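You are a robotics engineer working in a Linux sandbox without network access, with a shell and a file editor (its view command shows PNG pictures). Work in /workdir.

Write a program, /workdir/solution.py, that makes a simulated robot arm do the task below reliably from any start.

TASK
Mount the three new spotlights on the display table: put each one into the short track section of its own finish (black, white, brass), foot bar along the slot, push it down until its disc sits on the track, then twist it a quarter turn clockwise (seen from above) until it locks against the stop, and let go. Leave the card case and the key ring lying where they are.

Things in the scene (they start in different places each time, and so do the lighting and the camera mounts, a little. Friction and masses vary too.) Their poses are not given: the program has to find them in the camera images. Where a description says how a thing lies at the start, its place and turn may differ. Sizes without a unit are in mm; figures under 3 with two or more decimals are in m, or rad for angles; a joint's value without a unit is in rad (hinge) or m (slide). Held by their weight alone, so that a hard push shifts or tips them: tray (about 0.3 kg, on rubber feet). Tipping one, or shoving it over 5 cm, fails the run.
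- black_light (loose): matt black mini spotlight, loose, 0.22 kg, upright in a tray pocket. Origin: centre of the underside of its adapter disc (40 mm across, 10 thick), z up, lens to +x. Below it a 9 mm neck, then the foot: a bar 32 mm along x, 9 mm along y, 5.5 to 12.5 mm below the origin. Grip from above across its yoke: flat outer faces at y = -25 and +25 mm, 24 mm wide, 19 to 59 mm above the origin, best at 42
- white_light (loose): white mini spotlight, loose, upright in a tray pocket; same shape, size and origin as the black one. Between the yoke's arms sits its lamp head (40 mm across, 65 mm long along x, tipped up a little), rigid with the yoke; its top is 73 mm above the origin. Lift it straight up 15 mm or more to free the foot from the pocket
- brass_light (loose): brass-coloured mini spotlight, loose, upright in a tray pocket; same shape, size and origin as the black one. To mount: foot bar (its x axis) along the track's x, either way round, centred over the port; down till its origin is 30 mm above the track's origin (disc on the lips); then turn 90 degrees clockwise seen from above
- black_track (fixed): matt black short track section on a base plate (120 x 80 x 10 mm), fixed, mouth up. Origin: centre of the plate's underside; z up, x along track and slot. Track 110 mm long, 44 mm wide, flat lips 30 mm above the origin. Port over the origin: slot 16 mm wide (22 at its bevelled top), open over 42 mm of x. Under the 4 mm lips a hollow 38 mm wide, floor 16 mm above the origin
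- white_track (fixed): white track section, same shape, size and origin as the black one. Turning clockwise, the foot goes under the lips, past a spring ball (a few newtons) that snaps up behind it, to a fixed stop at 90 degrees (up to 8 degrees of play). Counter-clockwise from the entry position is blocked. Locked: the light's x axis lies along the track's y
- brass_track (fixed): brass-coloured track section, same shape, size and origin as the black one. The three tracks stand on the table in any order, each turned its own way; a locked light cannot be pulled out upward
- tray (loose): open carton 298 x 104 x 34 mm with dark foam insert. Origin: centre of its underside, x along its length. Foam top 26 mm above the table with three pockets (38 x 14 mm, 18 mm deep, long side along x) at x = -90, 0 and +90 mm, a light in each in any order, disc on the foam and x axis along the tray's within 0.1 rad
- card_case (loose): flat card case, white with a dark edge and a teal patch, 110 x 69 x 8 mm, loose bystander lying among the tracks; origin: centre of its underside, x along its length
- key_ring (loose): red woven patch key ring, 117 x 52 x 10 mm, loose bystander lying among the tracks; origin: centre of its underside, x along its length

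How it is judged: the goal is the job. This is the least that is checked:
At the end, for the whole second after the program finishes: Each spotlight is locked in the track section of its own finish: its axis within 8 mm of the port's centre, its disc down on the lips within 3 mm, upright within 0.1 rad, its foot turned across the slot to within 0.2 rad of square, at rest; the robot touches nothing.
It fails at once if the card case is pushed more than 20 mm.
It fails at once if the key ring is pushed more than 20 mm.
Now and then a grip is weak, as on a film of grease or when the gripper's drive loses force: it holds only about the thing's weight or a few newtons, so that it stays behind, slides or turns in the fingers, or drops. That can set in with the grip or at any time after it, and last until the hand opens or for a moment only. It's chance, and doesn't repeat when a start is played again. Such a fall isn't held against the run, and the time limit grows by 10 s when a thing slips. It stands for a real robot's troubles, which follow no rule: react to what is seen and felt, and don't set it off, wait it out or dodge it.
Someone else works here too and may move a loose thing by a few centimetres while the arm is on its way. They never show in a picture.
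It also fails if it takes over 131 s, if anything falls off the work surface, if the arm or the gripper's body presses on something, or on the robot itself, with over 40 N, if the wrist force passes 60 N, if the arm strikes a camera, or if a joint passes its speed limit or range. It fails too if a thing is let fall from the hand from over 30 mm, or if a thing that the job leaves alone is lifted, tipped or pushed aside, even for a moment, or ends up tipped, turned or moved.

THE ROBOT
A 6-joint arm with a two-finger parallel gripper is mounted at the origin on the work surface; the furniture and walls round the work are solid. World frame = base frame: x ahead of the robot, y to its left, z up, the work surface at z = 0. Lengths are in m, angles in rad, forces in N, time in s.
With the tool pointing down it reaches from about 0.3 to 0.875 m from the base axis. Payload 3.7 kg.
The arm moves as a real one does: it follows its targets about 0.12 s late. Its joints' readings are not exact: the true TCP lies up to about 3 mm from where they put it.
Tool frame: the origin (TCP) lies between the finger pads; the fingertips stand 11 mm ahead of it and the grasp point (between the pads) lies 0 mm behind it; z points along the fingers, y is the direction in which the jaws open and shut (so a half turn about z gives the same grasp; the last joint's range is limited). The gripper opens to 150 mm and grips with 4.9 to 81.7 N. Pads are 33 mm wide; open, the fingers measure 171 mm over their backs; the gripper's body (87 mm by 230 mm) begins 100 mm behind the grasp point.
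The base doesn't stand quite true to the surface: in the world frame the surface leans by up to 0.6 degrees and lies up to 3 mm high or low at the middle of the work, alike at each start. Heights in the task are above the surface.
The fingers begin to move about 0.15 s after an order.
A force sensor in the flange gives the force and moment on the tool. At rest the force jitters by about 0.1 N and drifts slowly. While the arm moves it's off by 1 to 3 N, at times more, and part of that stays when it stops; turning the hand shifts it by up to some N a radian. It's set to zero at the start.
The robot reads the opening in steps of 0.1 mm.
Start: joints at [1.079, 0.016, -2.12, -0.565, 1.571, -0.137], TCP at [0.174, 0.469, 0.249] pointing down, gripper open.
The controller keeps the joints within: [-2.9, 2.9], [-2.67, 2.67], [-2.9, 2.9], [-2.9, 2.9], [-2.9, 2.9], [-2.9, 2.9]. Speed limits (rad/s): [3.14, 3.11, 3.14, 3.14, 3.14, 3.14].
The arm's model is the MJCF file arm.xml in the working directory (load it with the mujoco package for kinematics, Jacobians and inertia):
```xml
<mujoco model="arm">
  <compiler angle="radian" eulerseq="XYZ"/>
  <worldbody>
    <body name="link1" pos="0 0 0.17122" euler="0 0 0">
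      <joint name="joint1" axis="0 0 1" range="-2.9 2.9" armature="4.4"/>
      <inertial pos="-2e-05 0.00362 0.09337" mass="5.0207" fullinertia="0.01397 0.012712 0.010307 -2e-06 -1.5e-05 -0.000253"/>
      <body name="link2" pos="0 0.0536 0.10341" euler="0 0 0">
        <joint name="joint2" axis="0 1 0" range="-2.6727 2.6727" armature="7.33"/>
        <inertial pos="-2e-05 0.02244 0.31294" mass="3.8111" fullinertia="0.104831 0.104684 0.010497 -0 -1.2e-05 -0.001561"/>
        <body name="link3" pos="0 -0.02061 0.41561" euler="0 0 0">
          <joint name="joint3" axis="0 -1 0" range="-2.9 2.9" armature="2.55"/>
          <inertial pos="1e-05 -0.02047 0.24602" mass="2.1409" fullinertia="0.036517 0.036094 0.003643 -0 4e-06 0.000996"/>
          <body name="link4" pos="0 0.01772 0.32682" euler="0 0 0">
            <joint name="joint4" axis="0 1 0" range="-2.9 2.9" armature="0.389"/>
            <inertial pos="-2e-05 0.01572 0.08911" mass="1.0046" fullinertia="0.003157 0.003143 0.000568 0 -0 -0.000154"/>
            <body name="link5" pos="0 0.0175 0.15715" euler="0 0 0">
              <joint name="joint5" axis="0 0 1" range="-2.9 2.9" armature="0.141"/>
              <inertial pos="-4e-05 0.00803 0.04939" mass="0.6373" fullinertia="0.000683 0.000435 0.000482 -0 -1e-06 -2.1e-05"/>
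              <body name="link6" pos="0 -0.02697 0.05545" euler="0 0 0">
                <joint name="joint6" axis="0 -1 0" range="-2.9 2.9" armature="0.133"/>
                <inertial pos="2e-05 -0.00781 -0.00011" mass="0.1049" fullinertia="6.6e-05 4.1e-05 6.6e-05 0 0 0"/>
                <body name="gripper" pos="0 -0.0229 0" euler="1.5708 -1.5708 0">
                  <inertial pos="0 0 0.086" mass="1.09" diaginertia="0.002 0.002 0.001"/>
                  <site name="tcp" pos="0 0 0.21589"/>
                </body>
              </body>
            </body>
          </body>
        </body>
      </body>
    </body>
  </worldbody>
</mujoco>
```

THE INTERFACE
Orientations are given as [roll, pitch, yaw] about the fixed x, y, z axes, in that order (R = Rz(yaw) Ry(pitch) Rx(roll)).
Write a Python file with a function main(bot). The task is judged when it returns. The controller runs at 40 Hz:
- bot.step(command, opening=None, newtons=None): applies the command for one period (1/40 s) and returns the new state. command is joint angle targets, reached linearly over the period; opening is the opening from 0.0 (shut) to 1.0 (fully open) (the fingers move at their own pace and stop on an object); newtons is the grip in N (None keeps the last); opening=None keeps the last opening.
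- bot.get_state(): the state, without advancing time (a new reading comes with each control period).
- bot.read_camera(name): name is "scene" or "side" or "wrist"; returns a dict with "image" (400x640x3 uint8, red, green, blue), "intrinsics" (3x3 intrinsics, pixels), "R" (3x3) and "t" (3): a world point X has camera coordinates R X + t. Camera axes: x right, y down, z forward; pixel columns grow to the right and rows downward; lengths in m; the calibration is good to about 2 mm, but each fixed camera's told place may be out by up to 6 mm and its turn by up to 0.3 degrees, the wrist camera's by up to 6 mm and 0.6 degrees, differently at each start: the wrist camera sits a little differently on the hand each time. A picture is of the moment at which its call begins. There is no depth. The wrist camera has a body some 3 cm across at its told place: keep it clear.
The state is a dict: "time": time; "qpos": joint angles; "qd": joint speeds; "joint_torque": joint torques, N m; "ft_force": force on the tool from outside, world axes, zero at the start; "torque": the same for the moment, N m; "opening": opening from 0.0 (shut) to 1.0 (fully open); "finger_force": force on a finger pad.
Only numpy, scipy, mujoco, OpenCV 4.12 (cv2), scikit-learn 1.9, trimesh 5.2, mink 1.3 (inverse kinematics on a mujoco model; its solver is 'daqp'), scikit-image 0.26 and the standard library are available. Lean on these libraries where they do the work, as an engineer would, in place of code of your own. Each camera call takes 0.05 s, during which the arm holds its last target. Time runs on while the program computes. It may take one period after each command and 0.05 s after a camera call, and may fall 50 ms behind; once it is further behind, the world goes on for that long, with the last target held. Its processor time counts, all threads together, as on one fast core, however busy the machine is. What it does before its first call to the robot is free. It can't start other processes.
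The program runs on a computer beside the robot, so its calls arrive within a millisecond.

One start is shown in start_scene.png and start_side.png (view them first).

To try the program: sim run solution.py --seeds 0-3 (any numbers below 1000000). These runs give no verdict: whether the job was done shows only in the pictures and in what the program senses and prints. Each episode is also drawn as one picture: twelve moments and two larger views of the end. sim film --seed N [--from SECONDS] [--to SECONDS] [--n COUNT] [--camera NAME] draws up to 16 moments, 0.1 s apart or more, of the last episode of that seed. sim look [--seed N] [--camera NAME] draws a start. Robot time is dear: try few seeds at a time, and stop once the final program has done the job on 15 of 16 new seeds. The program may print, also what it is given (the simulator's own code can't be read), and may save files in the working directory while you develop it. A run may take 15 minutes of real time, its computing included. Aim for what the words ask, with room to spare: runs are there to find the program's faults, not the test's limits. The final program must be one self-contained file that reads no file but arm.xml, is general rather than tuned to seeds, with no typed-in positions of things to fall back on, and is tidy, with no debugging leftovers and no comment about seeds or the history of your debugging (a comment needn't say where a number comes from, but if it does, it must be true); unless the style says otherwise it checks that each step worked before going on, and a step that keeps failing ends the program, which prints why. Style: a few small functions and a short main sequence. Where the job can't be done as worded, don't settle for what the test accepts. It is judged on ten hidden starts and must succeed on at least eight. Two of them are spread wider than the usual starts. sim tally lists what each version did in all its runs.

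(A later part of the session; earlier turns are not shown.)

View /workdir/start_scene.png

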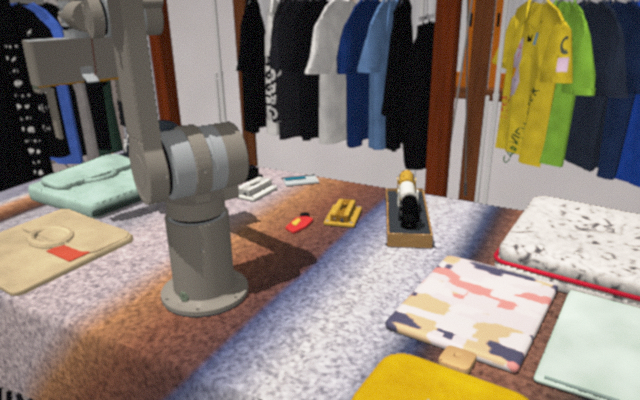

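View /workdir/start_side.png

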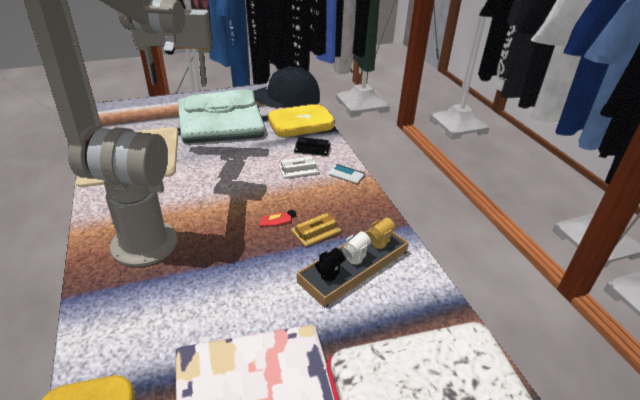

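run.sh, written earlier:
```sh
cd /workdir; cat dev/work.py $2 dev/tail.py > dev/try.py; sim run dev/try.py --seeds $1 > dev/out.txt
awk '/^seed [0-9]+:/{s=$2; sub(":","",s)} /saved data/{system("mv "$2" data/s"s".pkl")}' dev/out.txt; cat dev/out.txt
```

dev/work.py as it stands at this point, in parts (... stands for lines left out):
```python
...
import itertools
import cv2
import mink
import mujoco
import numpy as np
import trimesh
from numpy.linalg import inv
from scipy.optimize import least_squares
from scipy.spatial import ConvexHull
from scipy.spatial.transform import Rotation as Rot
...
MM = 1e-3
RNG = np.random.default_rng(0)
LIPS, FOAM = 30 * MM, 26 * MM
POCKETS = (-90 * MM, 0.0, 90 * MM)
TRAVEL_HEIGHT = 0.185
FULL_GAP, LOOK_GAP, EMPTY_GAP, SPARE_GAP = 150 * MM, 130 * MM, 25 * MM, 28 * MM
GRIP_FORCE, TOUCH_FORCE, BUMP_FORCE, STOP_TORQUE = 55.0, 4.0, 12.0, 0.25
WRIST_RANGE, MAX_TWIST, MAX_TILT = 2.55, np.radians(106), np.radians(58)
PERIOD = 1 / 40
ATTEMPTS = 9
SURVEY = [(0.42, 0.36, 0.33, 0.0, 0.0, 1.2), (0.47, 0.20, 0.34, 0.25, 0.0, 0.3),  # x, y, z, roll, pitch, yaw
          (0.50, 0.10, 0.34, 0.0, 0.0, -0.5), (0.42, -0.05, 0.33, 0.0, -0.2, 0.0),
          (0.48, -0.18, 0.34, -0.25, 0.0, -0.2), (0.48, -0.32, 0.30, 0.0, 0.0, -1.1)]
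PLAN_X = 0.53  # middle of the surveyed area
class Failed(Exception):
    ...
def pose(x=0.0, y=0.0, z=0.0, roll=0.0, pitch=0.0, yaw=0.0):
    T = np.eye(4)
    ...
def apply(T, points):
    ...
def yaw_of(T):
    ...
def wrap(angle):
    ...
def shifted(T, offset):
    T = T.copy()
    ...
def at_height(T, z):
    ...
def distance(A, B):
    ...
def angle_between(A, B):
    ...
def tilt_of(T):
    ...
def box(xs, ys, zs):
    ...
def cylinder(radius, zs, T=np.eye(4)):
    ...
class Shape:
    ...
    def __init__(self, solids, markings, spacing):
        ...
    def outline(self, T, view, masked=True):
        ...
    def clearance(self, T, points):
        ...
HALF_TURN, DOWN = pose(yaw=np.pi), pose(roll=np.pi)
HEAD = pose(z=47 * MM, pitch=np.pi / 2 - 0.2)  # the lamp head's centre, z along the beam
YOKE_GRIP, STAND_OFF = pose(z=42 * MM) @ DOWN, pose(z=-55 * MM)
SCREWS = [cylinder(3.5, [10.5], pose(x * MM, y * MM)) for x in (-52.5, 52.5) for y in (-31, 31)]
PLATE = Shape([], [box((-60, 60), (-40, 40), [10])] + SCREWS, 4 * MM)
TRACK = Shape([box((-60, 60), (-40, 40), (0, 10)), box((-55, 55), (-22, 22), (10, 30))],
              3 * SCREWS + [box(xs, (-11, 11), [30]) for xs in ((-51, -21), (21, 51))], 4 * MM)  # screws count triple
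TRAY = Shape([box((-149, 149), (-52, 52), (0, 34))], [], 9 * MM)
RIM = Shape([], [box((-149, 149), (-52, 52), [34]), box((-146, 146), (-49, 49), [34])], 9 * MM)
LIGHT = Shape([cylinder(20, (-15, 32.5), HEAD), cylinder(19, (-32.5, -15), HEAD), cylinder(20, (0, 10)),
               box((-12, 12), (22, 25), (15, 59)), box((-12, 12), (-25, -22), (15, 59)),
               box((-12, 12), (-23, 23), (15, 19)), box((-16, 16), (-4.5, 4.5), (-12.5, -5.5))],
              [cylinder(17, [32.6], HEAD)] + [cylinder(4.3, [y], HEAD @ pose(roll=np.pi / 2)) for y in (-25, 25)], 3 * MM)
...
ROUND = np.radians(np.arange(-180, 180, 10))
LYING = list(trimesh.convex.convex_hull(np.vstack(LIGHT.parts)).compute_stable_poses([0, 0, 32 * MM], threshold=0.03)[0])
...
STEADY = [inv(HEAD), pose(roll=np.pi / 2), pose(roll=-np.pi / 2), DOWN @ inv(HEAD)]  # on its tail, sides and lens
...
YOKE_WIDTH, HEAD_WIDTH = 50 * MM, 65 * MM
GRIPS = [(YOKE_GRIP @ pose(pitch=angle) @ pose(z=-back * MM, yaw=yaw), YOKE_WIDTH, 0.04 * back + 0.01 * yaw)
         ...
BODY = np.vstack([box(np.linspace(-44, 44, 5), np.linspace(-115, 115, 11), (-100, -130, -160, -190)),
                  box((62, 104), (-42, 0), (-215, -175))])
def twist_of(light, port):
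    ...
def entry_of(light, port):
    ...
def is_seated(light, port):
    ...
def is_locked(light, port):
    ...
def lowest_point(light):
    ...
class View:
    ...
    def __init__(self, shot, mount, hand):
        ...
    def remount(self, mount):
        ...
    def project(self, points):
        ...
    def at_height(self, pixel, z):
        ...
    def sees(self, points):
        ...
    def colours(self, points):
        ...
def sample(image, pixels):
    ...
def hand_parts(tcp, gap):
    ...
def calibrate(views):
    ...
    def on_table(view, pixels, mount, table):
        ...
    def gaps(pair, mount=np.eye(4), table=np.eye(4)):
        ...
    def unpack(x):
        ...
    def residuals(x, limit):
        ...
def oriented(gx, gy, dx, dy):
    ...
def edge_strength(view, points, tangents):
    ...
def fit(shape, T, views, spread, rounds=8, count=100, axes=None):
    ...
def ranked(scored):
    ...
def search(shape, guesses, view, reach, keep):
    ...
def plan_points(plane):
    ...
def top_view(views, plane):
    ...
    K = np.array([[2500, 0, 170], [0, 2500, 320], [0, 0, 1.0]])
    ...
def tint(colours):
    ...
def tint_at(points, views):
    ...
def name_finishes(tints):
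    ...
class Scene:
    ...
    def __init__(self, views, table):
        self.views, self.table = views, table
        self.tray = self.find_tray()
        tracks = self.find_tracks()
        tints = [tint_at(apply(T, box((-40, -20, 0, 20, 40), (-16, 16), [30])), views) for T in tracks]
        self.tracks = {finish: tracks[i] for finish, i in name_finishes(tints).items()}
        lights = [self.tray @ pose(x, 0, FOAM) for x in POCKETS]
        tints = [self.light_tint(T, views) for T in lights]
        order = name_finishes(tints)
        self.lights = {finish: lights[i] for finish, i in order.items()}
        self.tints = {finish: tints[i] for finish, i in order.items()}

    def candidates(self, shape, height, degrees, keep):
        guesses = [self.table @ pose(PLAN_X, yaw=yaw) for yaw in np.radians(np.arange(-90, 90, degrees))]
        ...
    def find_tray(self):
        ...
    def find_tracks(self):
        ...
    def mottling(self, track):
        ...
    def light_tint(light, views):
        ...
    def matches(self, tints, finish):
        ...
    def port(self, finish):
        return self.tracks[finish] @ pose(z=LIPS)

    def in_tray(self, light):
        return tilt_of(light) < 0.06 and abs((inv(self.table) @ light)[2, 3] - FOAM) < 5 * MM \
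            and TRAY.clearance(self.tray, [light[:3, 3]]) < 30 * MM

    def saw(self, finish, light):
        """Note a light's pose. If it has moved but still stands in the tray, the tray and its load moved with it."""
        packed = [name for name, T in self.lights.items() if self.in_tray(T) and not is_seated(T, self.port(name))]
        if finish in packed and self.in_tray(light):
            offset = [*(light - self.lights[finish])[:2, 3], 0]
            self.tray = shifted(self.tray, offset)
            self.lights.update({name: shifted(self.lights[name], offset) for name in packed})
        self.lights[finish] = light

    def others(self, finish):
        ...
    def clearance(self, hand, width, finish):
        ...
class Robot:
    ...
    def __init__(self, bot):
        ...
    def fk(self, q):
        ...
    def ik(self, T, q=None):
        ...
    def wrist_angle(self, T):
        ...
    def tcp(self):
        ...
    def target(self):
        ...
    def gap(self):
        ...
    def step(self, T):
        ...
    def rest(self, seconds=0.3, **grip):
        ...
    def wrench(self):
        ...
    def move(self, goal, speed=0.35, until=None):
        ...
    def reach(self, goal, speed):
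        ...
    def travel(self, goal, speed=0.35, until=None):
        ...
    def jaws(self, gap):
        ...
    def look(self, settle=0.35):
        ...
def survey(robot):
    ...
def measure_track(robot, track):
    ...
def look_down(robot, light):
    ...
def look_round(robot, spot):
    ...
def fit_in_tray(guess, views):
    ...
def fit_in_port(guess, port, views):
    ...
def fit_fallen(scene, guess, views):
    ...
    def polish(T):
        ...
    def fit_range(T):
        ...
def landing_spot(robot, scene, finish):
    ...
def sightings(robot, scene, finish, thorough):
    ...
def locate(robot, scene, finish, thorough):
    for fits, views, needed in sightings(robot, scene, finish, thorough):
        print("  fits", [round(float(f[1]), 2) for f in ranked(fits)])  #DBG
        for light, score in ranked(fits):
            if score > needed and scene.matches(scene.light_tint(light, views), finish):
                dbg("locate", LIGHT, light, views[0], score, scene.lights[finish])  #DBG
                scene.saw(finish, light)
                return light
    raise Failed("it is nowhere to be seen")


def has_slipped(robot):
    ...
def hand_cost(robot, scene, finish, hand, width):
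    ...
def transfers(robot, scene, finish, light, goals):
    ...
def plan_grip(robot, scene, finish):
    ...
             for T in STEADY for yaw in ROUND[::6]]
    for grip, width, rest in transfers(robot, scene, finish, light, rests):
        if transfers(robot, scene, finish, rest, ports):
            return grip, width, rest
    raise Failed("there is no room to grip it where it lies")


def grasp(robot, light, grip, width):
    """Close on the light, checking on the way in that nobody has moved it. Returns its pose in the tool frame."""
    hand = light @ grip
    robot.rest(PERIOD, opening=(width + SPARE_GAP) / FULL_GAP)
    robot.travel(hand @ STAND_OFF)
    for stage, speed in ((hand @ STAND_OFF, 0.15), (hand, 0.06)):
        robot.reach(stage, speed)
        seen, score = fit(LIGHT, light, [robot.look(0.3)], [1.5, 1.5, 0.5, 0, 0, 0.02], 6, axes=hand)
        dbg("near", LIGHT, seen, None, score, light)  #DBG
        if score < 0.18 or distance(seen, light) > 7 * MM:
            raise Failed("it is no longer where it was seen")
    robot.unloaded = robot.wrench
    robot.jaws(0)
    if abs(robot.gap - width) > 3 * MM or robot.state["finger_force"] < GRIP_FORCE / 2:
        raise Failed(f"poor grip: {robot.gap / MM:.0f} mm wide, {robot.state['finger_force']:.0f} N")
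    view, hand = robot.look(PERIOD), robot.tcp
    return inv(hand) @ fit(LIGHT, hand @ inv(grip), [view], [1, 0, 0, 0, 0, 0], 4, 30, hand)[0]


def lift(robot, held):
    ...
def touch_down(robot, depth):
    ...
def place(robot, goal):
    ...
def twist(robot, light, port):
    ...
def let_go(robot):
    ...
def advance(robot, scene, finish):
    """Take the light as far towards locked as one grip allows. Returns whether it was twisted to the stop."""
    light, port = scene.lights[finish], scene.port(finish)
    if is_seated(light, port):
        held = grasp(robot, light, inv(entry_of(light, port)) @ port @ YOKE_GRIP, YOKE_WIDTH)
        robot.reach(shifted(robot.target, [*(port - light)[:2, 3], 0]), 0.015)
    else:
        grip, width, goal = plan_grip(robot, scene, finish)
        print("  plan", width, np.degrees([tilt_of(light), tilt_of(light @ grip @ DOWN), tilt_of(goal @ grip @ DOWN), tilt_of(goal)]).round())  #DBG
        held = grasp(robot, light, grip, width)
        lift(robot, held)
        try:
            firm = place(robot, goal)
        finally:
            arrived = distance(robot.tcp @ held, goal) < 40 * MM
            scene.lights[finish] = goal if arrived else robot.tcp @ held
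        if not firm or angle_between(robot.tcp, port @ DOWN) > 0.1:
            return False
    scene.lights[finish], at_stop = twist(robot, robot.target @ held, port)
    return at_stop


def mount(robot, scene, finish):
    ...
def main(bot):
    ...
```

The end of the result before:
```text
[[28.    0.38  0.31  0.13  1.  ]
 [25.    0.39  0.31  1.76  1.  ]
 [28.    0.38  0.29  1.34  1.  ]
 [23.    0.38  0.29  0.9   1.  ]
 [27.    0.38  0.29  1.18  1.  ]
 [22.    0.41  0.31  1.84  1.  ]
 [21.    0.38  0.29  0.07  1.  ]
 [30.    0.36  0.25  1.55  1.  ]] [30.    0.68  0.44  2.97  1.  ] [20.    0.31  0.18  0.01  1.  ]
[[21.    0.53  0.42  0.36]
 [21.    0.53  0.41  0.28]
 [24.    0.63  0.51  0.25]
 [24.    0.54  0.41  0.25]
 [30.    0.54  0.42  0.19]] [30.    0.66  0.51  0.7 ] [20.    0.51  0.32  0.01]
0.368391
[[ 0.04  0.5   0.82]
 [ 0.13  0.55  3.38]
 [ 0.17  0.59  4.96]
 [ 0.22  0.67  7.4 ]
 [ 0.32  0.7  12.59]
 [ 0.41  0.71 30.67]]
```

```bash
cd /workdir; python - <<'E'
exec(open('dev/ed.py').read())
rep("def saw(self, finish, light):","def saw(self, finish, light, score):")
rep("        self.lights[finish] = light\n","        self.lights[finish], self.scores[finish] = light, score\n")
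rep("scene.saw(finish, light)","scene.saw(finish, light, score)")
rep("for finish, i in order.items()}\n\n","for finish, i in order.items()}\n        self.scores = {}  # how clearly each light was last seen\n\n")
rep("def grasp(robot, light, grip, width):","def grasp(robot, scene, finish, grip, width):")
rep("    hand = light @ grip\n","    light = scene.lights[finish]\n    hand = light @ grip\n")
rep("grasp(robot, light,","grasp(robot, scene, finish,")
rep("if score < 0.18 or","if score < 0.7 * scene.scores[finish] or")
save()
E
grep -v "#DBG" dev/work.py > solution.py; python -m pyflakes solution.py; awk 'length>120{print FILENAME": "FNR}' solution.py; sed -n '/^# -* the scene/,$p' solution.py; wc -l solution.py
```

```bash
cd /workdir; sleep 2; bash dev/run.sh 29,40-45 | grep -v 'tints\|track \|tray \|port score\|near \|fits\|slip? [01]\.\|plan 0.05 \[0\|saved\|light: locked'
```

```text
solution.py: 144
solution.py: 148
# ---------------------------------------------------------------- the scene

class Scene:
    """What the survey found, and where each light was last known to be."""

    def __init__(self, views, table):
        self.views, self.table = views, table
        self.tray = self.find_tray()
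        tracks = self.find_tracks()
        tints = [tint_at(apply(T, box((-40, -20, 0, 20, 40), (-16, 16), [30])), views) for T in tracks]
        self.tracks = {finish: tracks[i] for finish, i in name_finishes(tints).items()}
        lights = [self.tray @ pose(x, 0, FOAM) for x in POCKETS]
        tints = [self.light_tint(T, views) for T in lights]
        order = name_finishes(tints)
        self.lights = {finish: lights[i] for finish, i in order.items()}
        self.tints = {finish: tints[i] for finish, i in order.items()}
        self.scores = {}  # how clearly each light was last seen

    def candidates(self, shape, height, degrees, keep):
        guesses = [self.table @ pose(PLAN_X, yaw=yaw) for yaw in np.radians(np.arange(-90, 90, degrees))]
        return search(shape, guesses, top_view(self.views, self.table @ pose(z=height)), 300, keep)

    def find_tray(self):
        fits = [fit(RIM, T, self.views, [3, 3, 0, 0, 0, 0.02], 6, 60) for T in self.candidates(RIM, 34 * MM, 3, 3)]
        tray, score = ranked(fits)[0]
        if score < 0.2:
            raise Failed("the tray was not seen")
        return tray

    def find_tracks(self):
        places = [T for T in self.candidates(PLATE, 10 * MM, 5, 30) if TRAY.clearance(self.tray, [T[:3, 3]]) > 0.01]
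        fits = [fit(TRACK, T, self.views, [3, 3, 0, 0, 0, 0.04], 5, 60) for T in places[:20]]
        tracks = []
        for T, score in ranked((T, score - 0.3 * self.mottling(T)) for T, score in fits if score > 0):
            if score > 0.15 and all(distance(T, other) > 0.075 for other in tracks):
                tracks.append(T)
        if len(tracks) < 3:
            raise Failed("fewer than three tracks were seen")
        return tracks[:3]

    def mottling(self, track):
        """How much the hue varies over a supposed track: a real one has one finish all over."""
        points = apply(track, box(np.linspace(-48, 48, 9), np.linspace(-30, 30, 7), [10]))
        hues = tint(np.vstack([view.colours(points)[view.sees(points)] for view in self.views]))[:, 1]
        return np.abs(hues - np.median(hues)).mean() if len(hues) else np.inf

    @staticmethod
    def light_tint(light, views):
        return tint_at(apply(light, box((-8, 4), (-11, 0, 11), (6, 17, 45))), views)

    def matches(self, tints, finish):
        """Whether the tints lie nearer to this finish than to the others."""
        gaps = {name: np.linalg.norm(tints - known, axis=-1) for name, known in self.tints.items()}
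        return gaps[finish] <= np.min(list(gaps.values()), axis=0)

    def port(self, finish):
        return self.tracks[finish] @ pose(z=LIPS)

    def in_tray(self, light):
        return tilt_of(light) < 0.06 and abs((inv(self.table) @ light)[2, 3] - FOAM) < 5 * MM \
            and TRAY.clearance(self.tray, [light[:3, 3]]) < 30 * MM

    def saw(self, finish, light, score):
        """Note a light's pose. If it has moved but still stands in the tray, the tray and its load moved with it."""
        packed = [name for name, T in self.lights.items() if self.in_tray(T) and not is_seated(T, self.port(name))]
        if finish in packed and self.in_tray(light):
            offset = [*(light - self.lights[finish])[:2, 3], 0]
            self.tray = shifted(self.tray, offset)
            self.lights.update({name: shifted(self.lights[name], offset) for name in packed})
        self.lights[finish], self.scores[finish] = light, score

    def others(self, finish):
        return [T for name, T in self.lights.items() if name != finish]

    def clearance(self, hand, width, finish):
        """The open hand's distance from everything but this light; flat things may lie anywhere on the table."""
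        sides = np.outer((-1, 1), [width / 2 / MM, (width + SPARE_GAP) / 2 / MM + 11]).ravel()
        fingers, body = apply(hand, box((-17, 0, 17), sides, np.linspace(-100, 11, 8))), apply(hand, BODY)
        things = [(TRAY, self.tray)] + [(TRACK, T) for T in self.tracks.values()]
        things += [(LIGHT, T) for T in self.others(finish)]
        gaps = [shape.clearance(T, np.vstack([fingers, body])) for shape, T in things]
        level = inv(self.table)
        return min(*gaps, apply(level, fingers)[:, 2].min() - 6 * MM, apply(level, body)[:, 2].min() - 40 * MM)


# ---------------------------------------------------------------- the robot

class Robot:
    """Straight moves, the gripper, forces and wrist pictures."""

    def __init__(self, bot):
        self.kinematics = mink.Configuration(mujoco.MjModel.from_xml_path("arm.xml"))
        self.task = mink.FrameTask("tcp", "site", position_cost=1.0, orientation_cost=1.0)
        self.bot, self.state = bot, bot.get_state()
        self.q = np.array(self.state["qpos"])
        self.mount = pose()  # the wrist camera's mounting error
        self.unloaded = np.zeros(6)  # the force and moment read just before the last contact
        self.held = None  # the lifted light's pose in the tool frame

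    def fk(self, q):
        self.kinematics.update(q)
        return self.kinematics.get_transform_frame_to_world("tcp", "site").as_matrix()

    def ik(self, T, q=None):
        """Joint angles for the tool pose T, near q or else elbow up; None if out of reach."""
        if q is None:
            bearing = np.arctan2(T[1, 3], T[0, 3])
            q = np.array([bearing, 0.2, -2.0, -0.63, np.pi / 2, wrap(bearing - yaw_of(T))])
        self.task.set_target(mink.SE3.from_matrix(T))
        for _ in range(30):
            self.kinematics.update(q)
            step = mink.solve_ik(self.kinematics, [self.task], 1.0, "daqp", damping=1e-8, limits=[])
            q = q + step / max(1, np.abs(step).max() / 0.3)
            if np.abs(step).max() < 1e-4:
                return q if np.all(np.abs(q) < self.kinematics.model.jnt_range[:, 1] - 0.04) else None
        return None

    def wrist_angle(self, T):
        q = self.ik(T)
        return np.inf if q is None else q[5]

    @property
    def tcp(self):
        return self.fk(self.state["qpos"])

    @property
    def target(self):
        return self.fk(self.q)

    @property
    def gap(self):
        return self.state["opening"] * FULL_GAP

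    def step(self, T):
        q = self.ik(T, self.q)
        if q is None or np.abs(q - self.q).max() > 2.8 * PERIOD:
            raise Failed("the arm cannot follow the path")
        self.q, self.state = q, self.bot.step(q)

    def rest(self, seconds=0.3, **grip):
        """Hold still; returns the force and moment at the end."""
        readings = []
        for _ in range(round(seconds / PERIOD)):
            self.state = self.bot.step(self.q, **grip)
            readings.append(self.wrench)
        return np.mean(readings[-4:], axis=0)

    @property
    def wrench(self):
        return np.r_[self.state["ft_force"], self.state["torque"]]

    def move(self, goal, speed=0.35, until=None):
        """Take the tool point straight to `goal`. Returns True if `until` stopped it on the way."""
        q0, q1 = self.q, self.ik(goal)
        if q1 is None:
            raise Failed("the pose is out of reach")
        start = self.fk(q0)
        length, swing = distance(start, goal), np.abs(q1 - q0).max()
        seconds = max(length / speed, 1.9 * np.sqrt(length), swing / 1.2, 0.8 * np.sqrt(swing), 0.1)
        for s in np.linspace(0, 1, int(seconds / PERIOD) + 2)[1:]:
            s = s * s * (3 - 2 * s)
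            T = self.fk(q0 + s * (q1 - q0))
            T[:3, 3] = start[:3, 3] + s * (goal[:3, 3] - start[:3, 3])
            self.step(T)
            if until and until():
                return True
        return False

    def reach(self, goal, speed):
        """A move near things: on a bump, back off and fail."""
        start, before = self.target, self.wrench[:3]
        if self.move(goal, speed, lambda: np.linalg.norm(self.wrench[:3] - before) > BUMP_FORCE):
            self.q = np.array(self.state["qpos"])
            self.move(start)
            raise Failed("the hand bumped into something")

    def travel(self, goal, speed=0.35, until=None):
        """Rise clear of everything on the table, then go to above `goal`."""
        here = self.target
        if here[2, 3] < TRAVEL_HEIGHT - MM and self.move(at_height(here, TRAVEL_HEIGHT), speed / 2, until):
            return
        self.move(at_height(goal, max(goal[2, 3], TRAVEL_HEIGHT)), speed, until)

    def jaws(self, gap):
        """Order a gap and wait till the fingers stand still."""
        self.rest(0.25, opening=gap / FULL_GAP, newtons=GRIP_FORCE)
        for _ in range(30):
            before = self.gap
            self.rest(0.1)
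            if abs(self.gap - before) < 0.25 * MM:
                return

    def look(self, settle=0.35):
        self.rest(settle)
        return View(self.bot.read_camera("wrist"), self.mount, hand_parts(self.tcp, self.gap))


# ---------------------------------------------------------------- looking

def survey(robot):
    """Picture the work area, with the hand turned and tilted so that the pictures also calibrate the camera."""
    views = []
    for station in SURVEY:
        robot.move(pose(*station) @ DOWN)
        views.append(robot.look())
    robot.mount, table = calibrate(views)
    for view in views:
        view.remount(robot.mount)
    return Scene(views, table)


def measure_track(robot, track):
    """The track's pose from close by, the way round that leaves the wrist room for the twist."""
    above = pose(z=0.135) @ DOWN
    track = min(track, track @ HALF_TURN, key=lambda T: abs(robot.wrist_angle(T @ above) + MAX_TWIST / 2))
    robot.move(track @ above)
    track, score = fit(TRACK, track, [robot.look()], [1.5, 1.5, 0, 0, 0, 0.015], count=150)
    if score < 0.15:
        raise Failed("a track was not where it had been seen")
    return track


def look_down(robot, light):
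    """A picture from above an upright light, from its lens side if the wrist allows."""
    hand = at_height(light @ DOWN, TRAVEL_HEIGHT)
    robot.travel(hand if abs(robot.wrist_angle(hand)) < WRIST_RANGE else hand @ HALF_TURN)
    return [robot.look()]


def look_round(robot, spot):
    views = []
    for x, y in ((-0.04, 0.0), (-0.05, 0.10), (-0.08, -0.12)):
        robot.travel(pose(*spot[:2, 3], yaw=np.arctan2(spot[1, 3], spot[0, 3])) @ pose(x, y) @ DOWN)
        views.append(robot.look())
    return views


def fit_in_tray(guess, views):
    """Scored poses of a light in the tray, which may have been moved by some centimetres."""
    guesses = [guess @ pose(yaw=yaw) for yaw in ROUND if abs(np.sin(yaw)) < 0.6]
    fits = [fit(LIGHT, T, views, [2, 2, 0, 0, 0, 0.06], 7) for T in [guess] + search(LIGHT, guesses, views[0], 90, 5)]
    return [(T, score - 0.5 * distance(T, guess)) for T, score in fits]


def fit_in_port(guess, port, views):
    """Scored poses of a light in its port, turned anywhere from not at all to fully."""
    entry = entry_of(guess, port)
    fits = [fit(LIGHT, entry @ pose(yaw=-turn), views, [2, 2, 0, 0, 0, 0.06], 7) for turn in np.linspace(0, 1.67, 9)]
    return [(T, score) for T, score in fits if is_seated(T, port)]


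def fit_fallen(scene, guess, views):
    """Scored poses of a light lying any way up near the guess."""
    def polish(T):
        for turn in (0.12, 0.05):
            T, score = fit(LIGHT, T, views, [1.5, 1.5, 1.5, turn, turn, turn], 6, 60, T @ HEAD)
        return shifted(T, [0, 0, max(0, -lowest_point(inv(scene.table) @ T))]), score

    def fit_range(T):
        sight = pose()
        sight[:3, :3] = Rot.align_vectors((views[0].T - T @ HEAD)[:3, 3], [0, 0, 1])[0].as_matrix()
        return fit(LIGHT, T, views[1:], [1, 1, 20, 0, 0, 0], 2, 100, sight)[0]

    guesses = [scene.table @ pose(yaw=yaw) @ T for T in LYING for yaw in ROUND[::2]]
    guesses = [shifted(T, [*((guess - T) @ HEAD)[:2, 3], 0]) for T in guesses]
    rough = [fit(LIGHT, T, views[:1], [2, 2, 2, 0.15, 0.15, 0.15], 6, 60, T @ HEAD)
             for T in search(LIGHT, guesses, views[0], 50, 24)]
    fits = ranked([polish(guess)] + [polish(fit_range(T)) for T, _ in ranked(rough)[:8]])
    return fits + [polish(fits[0][0] @ HEAD @ pose(yaw=roll) @ inv(HEAD)) for roll in (-0.8, -0.5, -0.2, 0.2, 0.5, 0.8)]


def landing_spot(robot, scene, finish):
    """Retake the survey pictures nearest to a lost light and find where its colour has newly appeared."""
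    points = plan_points(scene.table @ pose(z=30 * MM))
    nearest = np.argsort([abs(station[1] - scene.lights[finish][1, 3]) for station in SURVEY])[:3]
    votes, seen = 0.0, 0.5
    for i in sorted(nearest):
        robot.travel(pose(*SURVEY[i]) @ DOWN)
        view = robot.look()
        now, before = (tint(cv2.blur(v.colours(points), (3, 3))) for v in (view, scene.views[i]))
        change = np.clip(np.linalg.norm(now - before, axis=-1) / 0.1 - 0.5, 0, 1)
        votes, seen = votes + change * scene.matches(now, finish) * view.sees(points), seen + view.sees(points)
    votes = cv2.GaussianBlur(votes / seen, (0, 0), 7)
    for other in scene.others(finish):
        votes[np.linalg.norm(points[..., :2] - other[:2, 3], axis=-1) < 45 * MM] = 0
    return pose(*points.reshape(-1, 3)[votes.argmax(), :2])


def sightings(robot, scene, finish, thorough):
    """Ever wider looks for a light, each as (scored poses, views, score needed)."""
    guess, port = scene.lights[finish], scene.port(finish)
    if is_seated(guess, port) and not thorough:
        views = look_down(robot, guess)
        yield fit_in_port(guess, port, views), views, 0.18
    elif scene.in_tray(guess) and not thorough:
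        views = look_down(robot, guess)
        yield fit_in_tray(guess, views), views, 0.33
    if (guess @ HEAD)[2, 3] < 0.11:
        views = look_round(robot, guess @ HEAD)
        yield fit_fallen(scene, guess, views), views, 0.27
    guess = landing_spot(robot, scene, finish)
    views = look_round(robot, guess)
    yield fit_fallen(scene, guess, views), views, 0.24


def locate(robot, scene, finish, thorough):
    for fits, views, needed in sightings(robot, scene, finish, thorough):
        for light, score in ranked(fits):
            if score > needed and scene.matches(scene.light_tint(light, views), finish):
                scene.saw(finish, light, score)
                return light
    raise Failed("it is nowhere to be seen")


def has_slipped(robot):
    """Look whether the light has moved in the fingers; if so, note its new place there."""
    view, hand = robot.look(), robot.tcp
    if robot.gap < EMPTY_GAP:
        raise Failed("it dropped out of the fingers")
    before, old_score = fit(LIGHT, hand @ robot.held, [view], [0.3, 0.3, 0.3, 0, 0, 0], 2, 30)
    now, score = ranked(fit(LIGHT, shifted(before, [0, 0, -sag * MM]), [view], [2, 0.3, 3, 0, 0.12, 0], 8, 80, hand)
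                        for sag in (-7, 0, 7, 14, 21))[0]
    corners = np.vstack(LIGHT.parts[:2])
    drift = np.linalg.norm(view.project(apply(now, corners)) - view.project(apply(before, corners)), axis=1).mean()
    slipped = drift > 2.5 and score > 1.25 * old_score
    if slipped:
        robot.held = inv(hand) @ fit(LIGHT, now, [view], [1, 0.3, 2, 0, 0.05, 0], 10, 200, hand)[0]
    return slipped


# ---------------------------------------------------------------- handling

def hand_cost(robot, scene, finish, hand, width):
    """Low for an upright hand with room round it; infinite if it can't get there and away again."""
    tilt = tilt_of(hand @ DOWN)
    room = scene.clearance(hand, width, finish) if tilt < MAX_TILT else 0
    if room < 2 * MM:
        return np.inf
    for T in (at_height(hand @ STAND_OFF, TRAVEL_HEIGHT), hand @ STAND_OFF, hand):
        q = robot.ik(T)
        if q is None or abs(q[5]) > WRIST_RANGE or not -2.75 < q[2] < -0.4:
            return np.inf
    return tilt ** 2 + 0.002 / room * (tilt > 0.1) + 0.002 * abs(q[5])


def transfers(robot, scene, finish, light, goals):
    """The best grip for taking the light to each goal it can reach: (grip, width, goal), best first."""
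    picks = [(grip, width, extra + hand_cost(robot, scene, finish, light @ grip, width))
             for grip, width, extra in GRIPS if tilt_of(light) > 0.1 or tilt_of(grip @ DOWN) < 0.25]
    plans = []
    for rank, goal in enumerate(goals):
        plans += ranked(((grip, width, goal), -cost - hand_cost(robot, scene, finish, goal @ grip, width) - 0.02 * rank)
                        for grip, width, cost in picks if cost < np.inf)[:1]
    return [plan for plan, merit in ranked(plans) if merit > -np.inf]


def plan_grip(robot, scene, finish):
    """Straight to the port if possible, else by way of a rest on the flat end of the track."""
    light, port = scene.lights[finish], scene.port(finish)
    ports = [port, port @ HALF_TURN]
    for plan in transfers(robot, scene, finish, light, ports):
        return plan
    rests = [port @ pose(36 * MM, yaw=yaw) @ shifted(T, [*-(T @ YOKE_GRIP)[:2, 3], -lowest_point(T)])
             for T in STEADY for yaw in ROUND[::6]]
    for grip, width, rest in transfers(robot, scene, finish, light, rests):
        if transfers(robot, scene, finish, rest, ports):
            return grip, width, rest
    raise Failed("there is no room to grip it where it lies")


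def grasp(robot, scene, finish, grip, width):
    """Close on the light, checking on the way in that nobody has moved it. Returns its pose in the tool frame."""
    light = scene.lights[finish]
    hand = light @ grip
    robot.rest(PERIOD, opening=(width + SPARE_GAP) / FULL_GAP)
    robot.travel(hand @ STAND_OFF)
    for stage, speed in ((hand @ STAND_OFF, 0.15), (hand, 0.06)):
        robot.reach(stage, speed)
        seen, score = fit(LIGHT, light, [robot.look(0.3)], [1.5, 1.5, 0.5, 0, 0, 0.02], 6, axes=hand)
        if score < 0.7 * scene.scores[finish] or distance(seen, light) > 7 * MM:
            raise Failed("it is no longer where it was seen")
    robot.unloaded = robot.wrench
    robot.jaws(0)
    if abs(robot.gap - width) > 3 * MM or robot.state["finger_force"] < GRIP_FORCE / 2:
        raise Failed(f"poor grip: {robot.gap / MM:.0f} mm wide, {robot.state['finger_force']:.0f} N")
    view, hand = robot.look(PERIOD), robot.tcp
    return inv(hand) @ fit(LIGHT, hand @ inv(grip), [view], [1, 0, 0, 0, 0, 0], 4, 30, hand)[0]


def lift(robot, held):
    """Raise the light a little and check that it comes along."""
    robot.held = held
    robot.reach(shifted(robot.target, [0, 0, 9 * MM]), 0.03)
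    if has_slipped(robot):
        raise Failed("it slid in the fingers on lifting")


def touch_down(robot, depth):
    """Lower the hand slowly by at most `depth`; returns whether contact was felt."""
    hand, robot.unloaded = robot.target, robot.rest(0.2)
    for down in np.arange(0, depth, 0.35 * MM):
        robot.step(shifted(hand, [0, 0, -down]))
        if (robot.wrench - robot.unloaded)[2] > TOUCH_FORCE:
            robot.step(shifted(hand, [0, 0, MM - down]))  # the order runs ahead of the arm
            return True
    return False


def place(robot, goal):
    """Carry the light to the goal and push it down there. Returns whether the grip stayed firm."""
    robot.travel(goal @ inv(robot.held), 0.25, lambda: robot.gap < EMPTY_GAP)
    firm = not has_slipped(robot)
    for x, y in ((0, 0), (0, 0), (4, 0), (-4, 0), (0, 4), (0, -4)):
        above = shifted(goal @ pose(x * MM, y * MM), [0, 0, 20 * MM])
        robot.reach(above @ inv(robot.held), 0.08)
        if has_slipped(robot):
            firm = False
            robot.reach(above @ inv(robot.held), 0.05)
        touched = touch_down(robot, 27 * MM)
        if not touched or robot.gap < EMPTY_GAP:
            firm = False
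            has_slipped(robot)
        short = (robot.tcp @ robot.held)[2, 3] - goal[2, 3]
        if short < 7.5 * MM:
            robot.held = None
            return firm
    raise Failed("it would not go down into the port")


def twist(robot, light, port):
    """Turn the seated light clockwise, yielding to side forces. Returns its pose and whether the stop was felt."""
    entry = entry_of(light, port)
    turned, grip = twist_of(light, entry), inv(light) @ robot.target
    stopped, drag = False, 0.0
    while turned < MAX_TWIST and not stopped:
        load = robot.wrench - robot.unloaded
        stopped = load[5] - drag > STOP_TORQUE or np.linalg.norm(load[:3]) > 25
        free = turned < np.radians(84) and np.linalg.norm(load[3:5]) < 0.8
        step = np.radians(1.2 if free else 0.3)
        drag += np.clip(load[5] - drag, -0.2 * step, 0.2 * step)  # follows friction and sensor drift, not the stop
        give = np.clip([-0.04 * load[4], 0.04 * load[3], 0.005 * (load[2] - 3)], -0.1, 0.1) * MM
        light, turned = shifted(light, give) @ pose(yaw=-step), turned + step
        robot.step(light @ grip)
    turned = twist_of(robot.tcp @ inv(grip), entry)
    robot.move(robot.tcp)
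    return entry @ pose(yaw=-turned), stopped and turned > np.radians(88)


def let_go(robot):
    """Put down whatever is still held, open the fingers and draw them back."""
    if robot.held is not None and robot.gap > EMPTY_GAP:
        touch_down(robot, lowest_point(robot.tcp @ robot.held) + 5 * MM)
    robot.held = None
    if robot.gap < HEAD_WIDTH + 5 * MM:
        robot.jaws(max(robot.gap, YOKE_WIDTH) + SPARE_GAP)
    if robot.tcp[2, 3] < 0.1:
        robot.move(robot.target @ STAND_OFF)
    robot.travel(robot.target)
    robot.rest(PERIOD, opening=LOOK_GAP / FULL_GAP)


def advance(robot, scene, finish):
    """Take the light as far towards locked as one grip allows. Returns whether it was twisted to the stop."""
    light, port = scene.lights[finish], scene.port(finish)
    if is_seated(light, port):
        held = grasp(robot, scene, finish, inv(entry_of(light, port)) @ port @ YOKE_GRIP, YOKE_WIDTH)
        robot.reach(shifted(robot.target, [*(port - light)[:2, 3], 0]), 0.015)
    else:
        grip, width, goal = plan_grip(robot, scene, finish)
        held = grasp(robot, scene, finish, grip, width)
        lift(robot, held)
        try:
            firm = place(robot, goal)
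        finally:
            arrived = distance(robot.tcp @ held, goal) < 40 * MM
            scene.lights[finish] = goal if arrived else robot.tcp @ held
        if not firm or angle_between(robot.tcp, port @ DOWN) > 0.1:
            return False
    scene.lights[finish], at_stop = twist(robot, robot.target @ held, port)
    return at_stop


def mount(robot, scene, finish):
    """Work on one light till the stop has been felt and it is seen to stand locked."""
    at_stop, trouble, failures_in_a_row = False, "it does not lock", 0
    for _ in range(ATTEMPTS):
        try:
            if is_locked(locate(robot, scene, finish, failures_in_a_row >= 2), scene.port(finish)) and at_stop:
                print(f"{finish} light: locked")
                return
            at_stop = False
            at_stop, failures_in_a_row = advance(robot, scene, finish), 0
        except Failed as why:
            trouble, failures_in_a_row = str(why), failures_in_a_row + 1
            print(f"{finish} light: {trouble}")
        let_go(robot)
    raise Failed(f"gave up on the {finish} light: {trouble}")


def main(bot):
    robot = Robot(bot)
    try:
        scene = survey(robot)
        order = sorted(scene.tracks, key=lambda finish: -distance(scene.tracks[finish], scene.tray))
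        for finish in order:
            scene.tracks[finish] = measure_track(robot, scene.tracks[finish])
        for finish in order:
            mount(robot, scene, finish)
        print("all three lights are mounted")
    except Failed as why:
        print(f"stopped: {why}")
901 solution.py
```

```text
seed 29: ran (68.2 s, 3.4 s of it while the program computed)
  peaks (forces smoothed over 0.04 s; joint_speed as a share of its limit): {'wrist_N': 10.45, 'joint_speed': 0.58}
  printed:
      16.6 locate score 0.54 d [ 0.4 -1.  -0. ] [ 0.  -0.   1.3]
      place True 0.8 True
      twist 96.5 True [-1.07 -2.23 -1.63  0.6  -1.16  0.28] 49.8
      32.4 locate score 0.30 d [0.1 1.1 0. ] [-0.  -0.   2.9]
      32.4 locked score 0.00 d [ 1.1 -0.3  0. ] [ -0.    0.  -93.6]
      34.7 locate score 0.67 d [-0.7  0.2  0. ] [ 0.  -0.  -0.1]
      place True 0.2 True
      twist 96.5 True [-1.33 -1.82 -2.32 -0.49 -1.39  0.34] 49.8
      49.3 locate score 0.57 d [ 1.2 -0.1  0. ] [-0.  -0.   2.1]
      49.3 locked score 0.00 d [-0.2 -1.1  0. ] [ -0.    0.  -94.4]
      51.9 locate score 0.53 d [-0.  -0.3  0. ] [ 0.  -0.  -1.7]
      place True -1.0 True
      twist 96.8 True [-2.18 -0.77 -2.12 -0.58 -1.16  0.36] 49.8
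      66.8 locate score 0.35 d [ 0.7  0.2 -0. ] [-0.  -0.   2.1]
      66.8 locked score 0.00 d [ 0.2 -0.7 -0. ] [  0.    0.  -94.7]
    all three lights are mounted
seed 40: ran (70.7 s, 3.12 s of it while the program computed)
  peaks (forces smoothed over 0.04 s; joint_speed as a share of its limit): {'wrist_N': 8.47, 'joint_speed': 0.59}
  printed:
      16.5 locate score 0.57 d [-0.1  0.2  0. ] [ 0.  0. -1.]
      place True 0.4 True
      twist 96.8 True [ 4.66 -0.41 -1.85 -0.08 -1.26  0.31] 49.8
      33.1 locate score 0.41 d [-0.1  1.6 -0. ] [ 0.  -0.   2.8]
      33.1 locked score 0.00 d [ 1.6 -0.1 -0. ] [ -0.  -0. -94.]
      35.5 locate score 0.55 d [0.2 0.2 0. ] [ 0. -0. -4.]
      place True 0.2 True
      twist 97.1 True [ 3.3  -1.82 -1.41 -0.45 -1.03  0.28] 49.8
      51.5 locate score 0.40 d [0.1 0.3 0. ] [ 0.  -0.   1.7]
      51.5 locked score 0.00 d [ 0.3 -0.1  0. ] [ -0.    0.  -95.3]
      53.9 locate score 0.68 d [-0.1 -0.1  0. ] [ 0.   0.  -1.2]
      place True -0.0 True
      twist 97.1 True [-0.86  0.95  2.76  0.22  0.1   0.36] 49.8
      69.3 locate score 0.64 d [ 0.7 -0.4 -0. ] [-0. -0.  3.]
      69.3 locked score 0.00 d [-0.4 -0.7 -0. ] [ -0.   -0.  -94.1]
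    all three lights are mounted
seed 41: ran (76.87 s, 3.04 s of it while the program computed)
  peaks (forces smoothed over 0.04 s; joint_speed as a share of its limit): {'wrist_N': 10.52, 'joint_speed': 0.57}
  printed:
      17.9 locate score 0.53 d [ 0.3  1.8 -0. ] [-0.  -0.   3.3]
      place True -0.2 True
      twist 97.1 True [-4.69  1.18 11.28  0.07  1.23  0.38] 49.8
      34.2 locate score 0.42 d [ 1.9  0.5 -0. ] [0. 0. 1.]
      34.2 locked score 0.00 d [ 0.3 -2.  -0. ] [ -0.  -0. -96.]
      36.5 locate score 0.54 d [-0.5 -0.  -0. ] [-0.  -0.   2.7]
    white light: poor grip: 50 mm wide, 18 N
      41.9 locate score 0.55 d [ 0.  -0.3  0. ] [0.  0.  0.4]
      place True -0.5 True
      twist 97.1 True [ 4.76 -2.63 -1.78 -0.58 -1.21  0.41] 49.8
      57.8 locate score 0.41 d [0.7 0.1 0. ] [ 0.  -0.   1.1]
      57.8 locked score 0.00 d [-0.  -0.7  0. ] [ -0.  -0. -96.]
      60.8 locate score 0.67 d [0.4 0.2 0. ] [-0.  -0.   0.5]
      place True -0.3 True
      twist 97.1 True [ 6.51 -1.33 -2.82 -0.15 -1.55  0.27] 49.8
      75.5 locate score 0.65 d [ 0.  -0.4  0. ] [-0.   0.   1.9]
      75.5 locked score 0.00 d [-0.4  0.   0. ] [ -0.    0.  -95.2]
    all three lights are mounted
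seed 42: ran (69.66 s, 2.93 s of it while the program computed)
  peaks (forces smoothed over 0.04 s; joint_speed as a share of its limit): {'wrist_N': 8.7, 'joint_speed': 0.61}
  printed:
      16.2 locate score 0.54 d [ 0.7  0.7 -0. ] [-0.  -0.   1.9]
      place True 1.6 True
      twist 98.0 True [-0.07 -0.42  2.61 -0.12 -0.52  0.34] 49.8
      32.6 locate score 0.35 d [0.7 1.  0. ] [-0.  -0.   2.6]
      32.6 locked score 0.00 d [ 0.9 -0.9  0. ] [ -0.    0.  -95.4]
      35.3 locate score 0.57 d [-0.1 -0.4  0. ] [-0.   0.   1.9]
      place True 0.9 True
      twist 97.1 True [ 3.72  0.5  -2.14  0.25 -1.37  0.31] 49.8
      51.1 locate score 0.46 d [ 0.2 -0.   0. ] [0. 0. 2.]
      51.1 locked score 0.00 d [-0.  -0.2  0. ] [  0.   -0.  -95.1]
      53.5 locate score 0.51 d [-0.   0.6  0. ] [ 0.   0.  -1.6]
      place True 0.6 True
      twist 97.1 True [ 2.4  -2.16 -2.21 -0.78 -1.11  0.37] 49.8
      68.3 locate score 0.41 d [ 0.4  0.2 -0. ] [ 0.  -0.   1.5]
      68.3 locked score 0.00 d [ 0.2 -0.5 -0. ] [ -0.   -0.  -95.6]
    all three lights are mounted
seed 43: ran (70.47 s, 3.22 s of it while the program computed)
  peaks (forces smoothed over 0.04 s; joint_speed as a share of its limit): {'wrist_N': 8.89, 'joint_speed': 0.6}
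  printed:
      17.9 locate score 0.54 d [-0.6 -0.8  0. ] [-0.  -0.  -3.1]
      place True 4.1 True
      twist 96.8 True [0.44 0.51 0.72 0.12 0.63 0.32] 49.8
      33.6 locate score 0.47 d [-0.4  1.9 -0. ] [-0.  -0.   2.3]
      33.6 locked score 0.00 d [ 1.9  0.2 -0. ] [ -0.    0.  -94.5]
      35.8 locate score 0.52 d [-0.  -0.2 -0. ] [-0.  -0.   4.3]
      place True -0.9 True
      twist 95.6 True [ 1.63 -0.47 -1.68  0.39 -0.76  0.33] 49.8
      51.6 locate score 0.35 d [ 0.3  0.5 -0. ] [-0.   0.   1.9]
      51.6 locked score 0.00 d [ 0.5 -0.3 -0. ] [  0.    0.  -93.7]
      53.9 locate score 0.68 d [ 0.4 -0.   0. ] [-0.  -0.  -1.9]
      place True 0.3 True
      twist 97.4 True [ 0.8  -1.8   0.05 -0.26 -0.91  0.4 ] 49.8
      69.1 locate score 0.56 d [0.1 0.6 0. ] [0.  0.  3.1]
      69.1 locked score 0.00 d [ 0.6 -0.2  0. ] [  0.    0.  -94.3]
    all three lights are mounted
seed 44: ran (70.13 s, 2.83 s of it while the program computed)
  peaks (forces smoothed over 0.04 s; joint_speed as a share of its limit): {'wrist_N': 13.27, 'joint_speed': 0.58}
  printed:
      17.7 locate score 0.67 d [ 1.6  0.6 -0. ] [-0.  0.  2.]
      place True 1.5 True
      twist 97.7 True [-2.29  2.44  8.68  0.52  1.26  0.43] 49.8
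      33.6 locate score 0.60 d [1.  0.8 0. ] [0.  0.  2.6]
      33.6 locked score 0.00 d [ 0.7 -1.1  0. ] [  0.    0.  -95.1]
      35.7 locate score 0.61 d [ 0.6 -0.2  0. ] [-0.   0.   0.9]
      place True 0.4 True
      twist 97.1 True [ 3.   -1.53 -2.81  0.16 -1.47  0.2 ] 49.8
      51.4 locate score 0.41 d [ 0.7 -0.6  0. ] [-0.  -0.   1.4]
      51.4 locked score 0.00 d [-0.7 -0.6  0. ] [ -0.   -0.  -95.7]
      53.9 locate score 0.59 d [-0.7  0.3  0. ] [-0.   0.   2.4]
      place True -0.0 True
      twist 97.1 True [ 1.48 -1.13  0.17  0.12 -0.7   0.18] 49.8
      68.8 locate score 0.41 d [-0.2 -0.4  0. ] [ 0.  -0.   1.5]
      68.8 locked score 0.00 d [-0.4  0.2  0. ] [  0.   -0.  -95.6]
    all three lights are mounted
seed 45: ran (69.93 s, 3.1 s of it while the program computed)
  peaks (forces smoothed over 0.04 s; joint_speed as a share of its limit): {'wrist_N': 11.88, 'joint_speed': 0.56}
  printed:
      17.1 locate score 0.64 d [1.3 0.1 0. ] [ 0.  -0.   0.5]
      place True 0.6 True
      twist 97.1 True [-3.2   0.91 10.03  0.72  1.42  0.44] 49.8
      33.4 locate score 0.58 d [ 1.9  1.7 -0. ] [-0.  -0.   1.7]
      33.4 locked score 0.00 d [ 1.4 -2.1 -0. ] [ -0.   -0.  -95.4]
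      35.8 locate score 0.58 d [-0.1  0.3  0. ] [ 0.  -0.  -0.2]
      place True -0.6 True
      twist 97.7 True [ 0.07 -0.5   1.36  0.49  0.64  0.46] 50.0
      51.8 locate score 0.44 d [ 0.7  1.5 -0. ] [0. 0. 2.]
      51.8 locked score 0.00 d [ 1.4 -0.9 -0. ] [  0.   -0.  -95.6]
      53.8 locate score 0.60 d [ 0.2  0.3 -0. ] [ 0.  -0.   2.2]
      place True 0.6 True
      twist 97.1 True [ 3.21 -0.4  -1.4  -0.04 -1.78  0.25] 49.8
      68.5 locate score 0.36 d [-0.2  1.3  0. ] [ 0.  -0.   3.2]
      68.5 locked score 0.00 d [1.3 0.  0. ] [  0.   -0.  -93.9]
    all three lights are mounted
seed 29 drawn, picture: /workdir/pics/film_38_29.png
seed 40 drawn, picture: /workdir/pics/film_38_40.png
seed 41 drawn, picture: /workdir/pics/film_38_41.png
seed 42 drawn, picture: /workdir/pics/film_38_42.png
seed 43 drawn, picture: /workdir/pics/film_38_43.png
seed 44 drawn, picture: /workdir/pics/film_38_44.png
seed 45 drawn, picture: /workdir/pics/film_38_45.png
7 run
```

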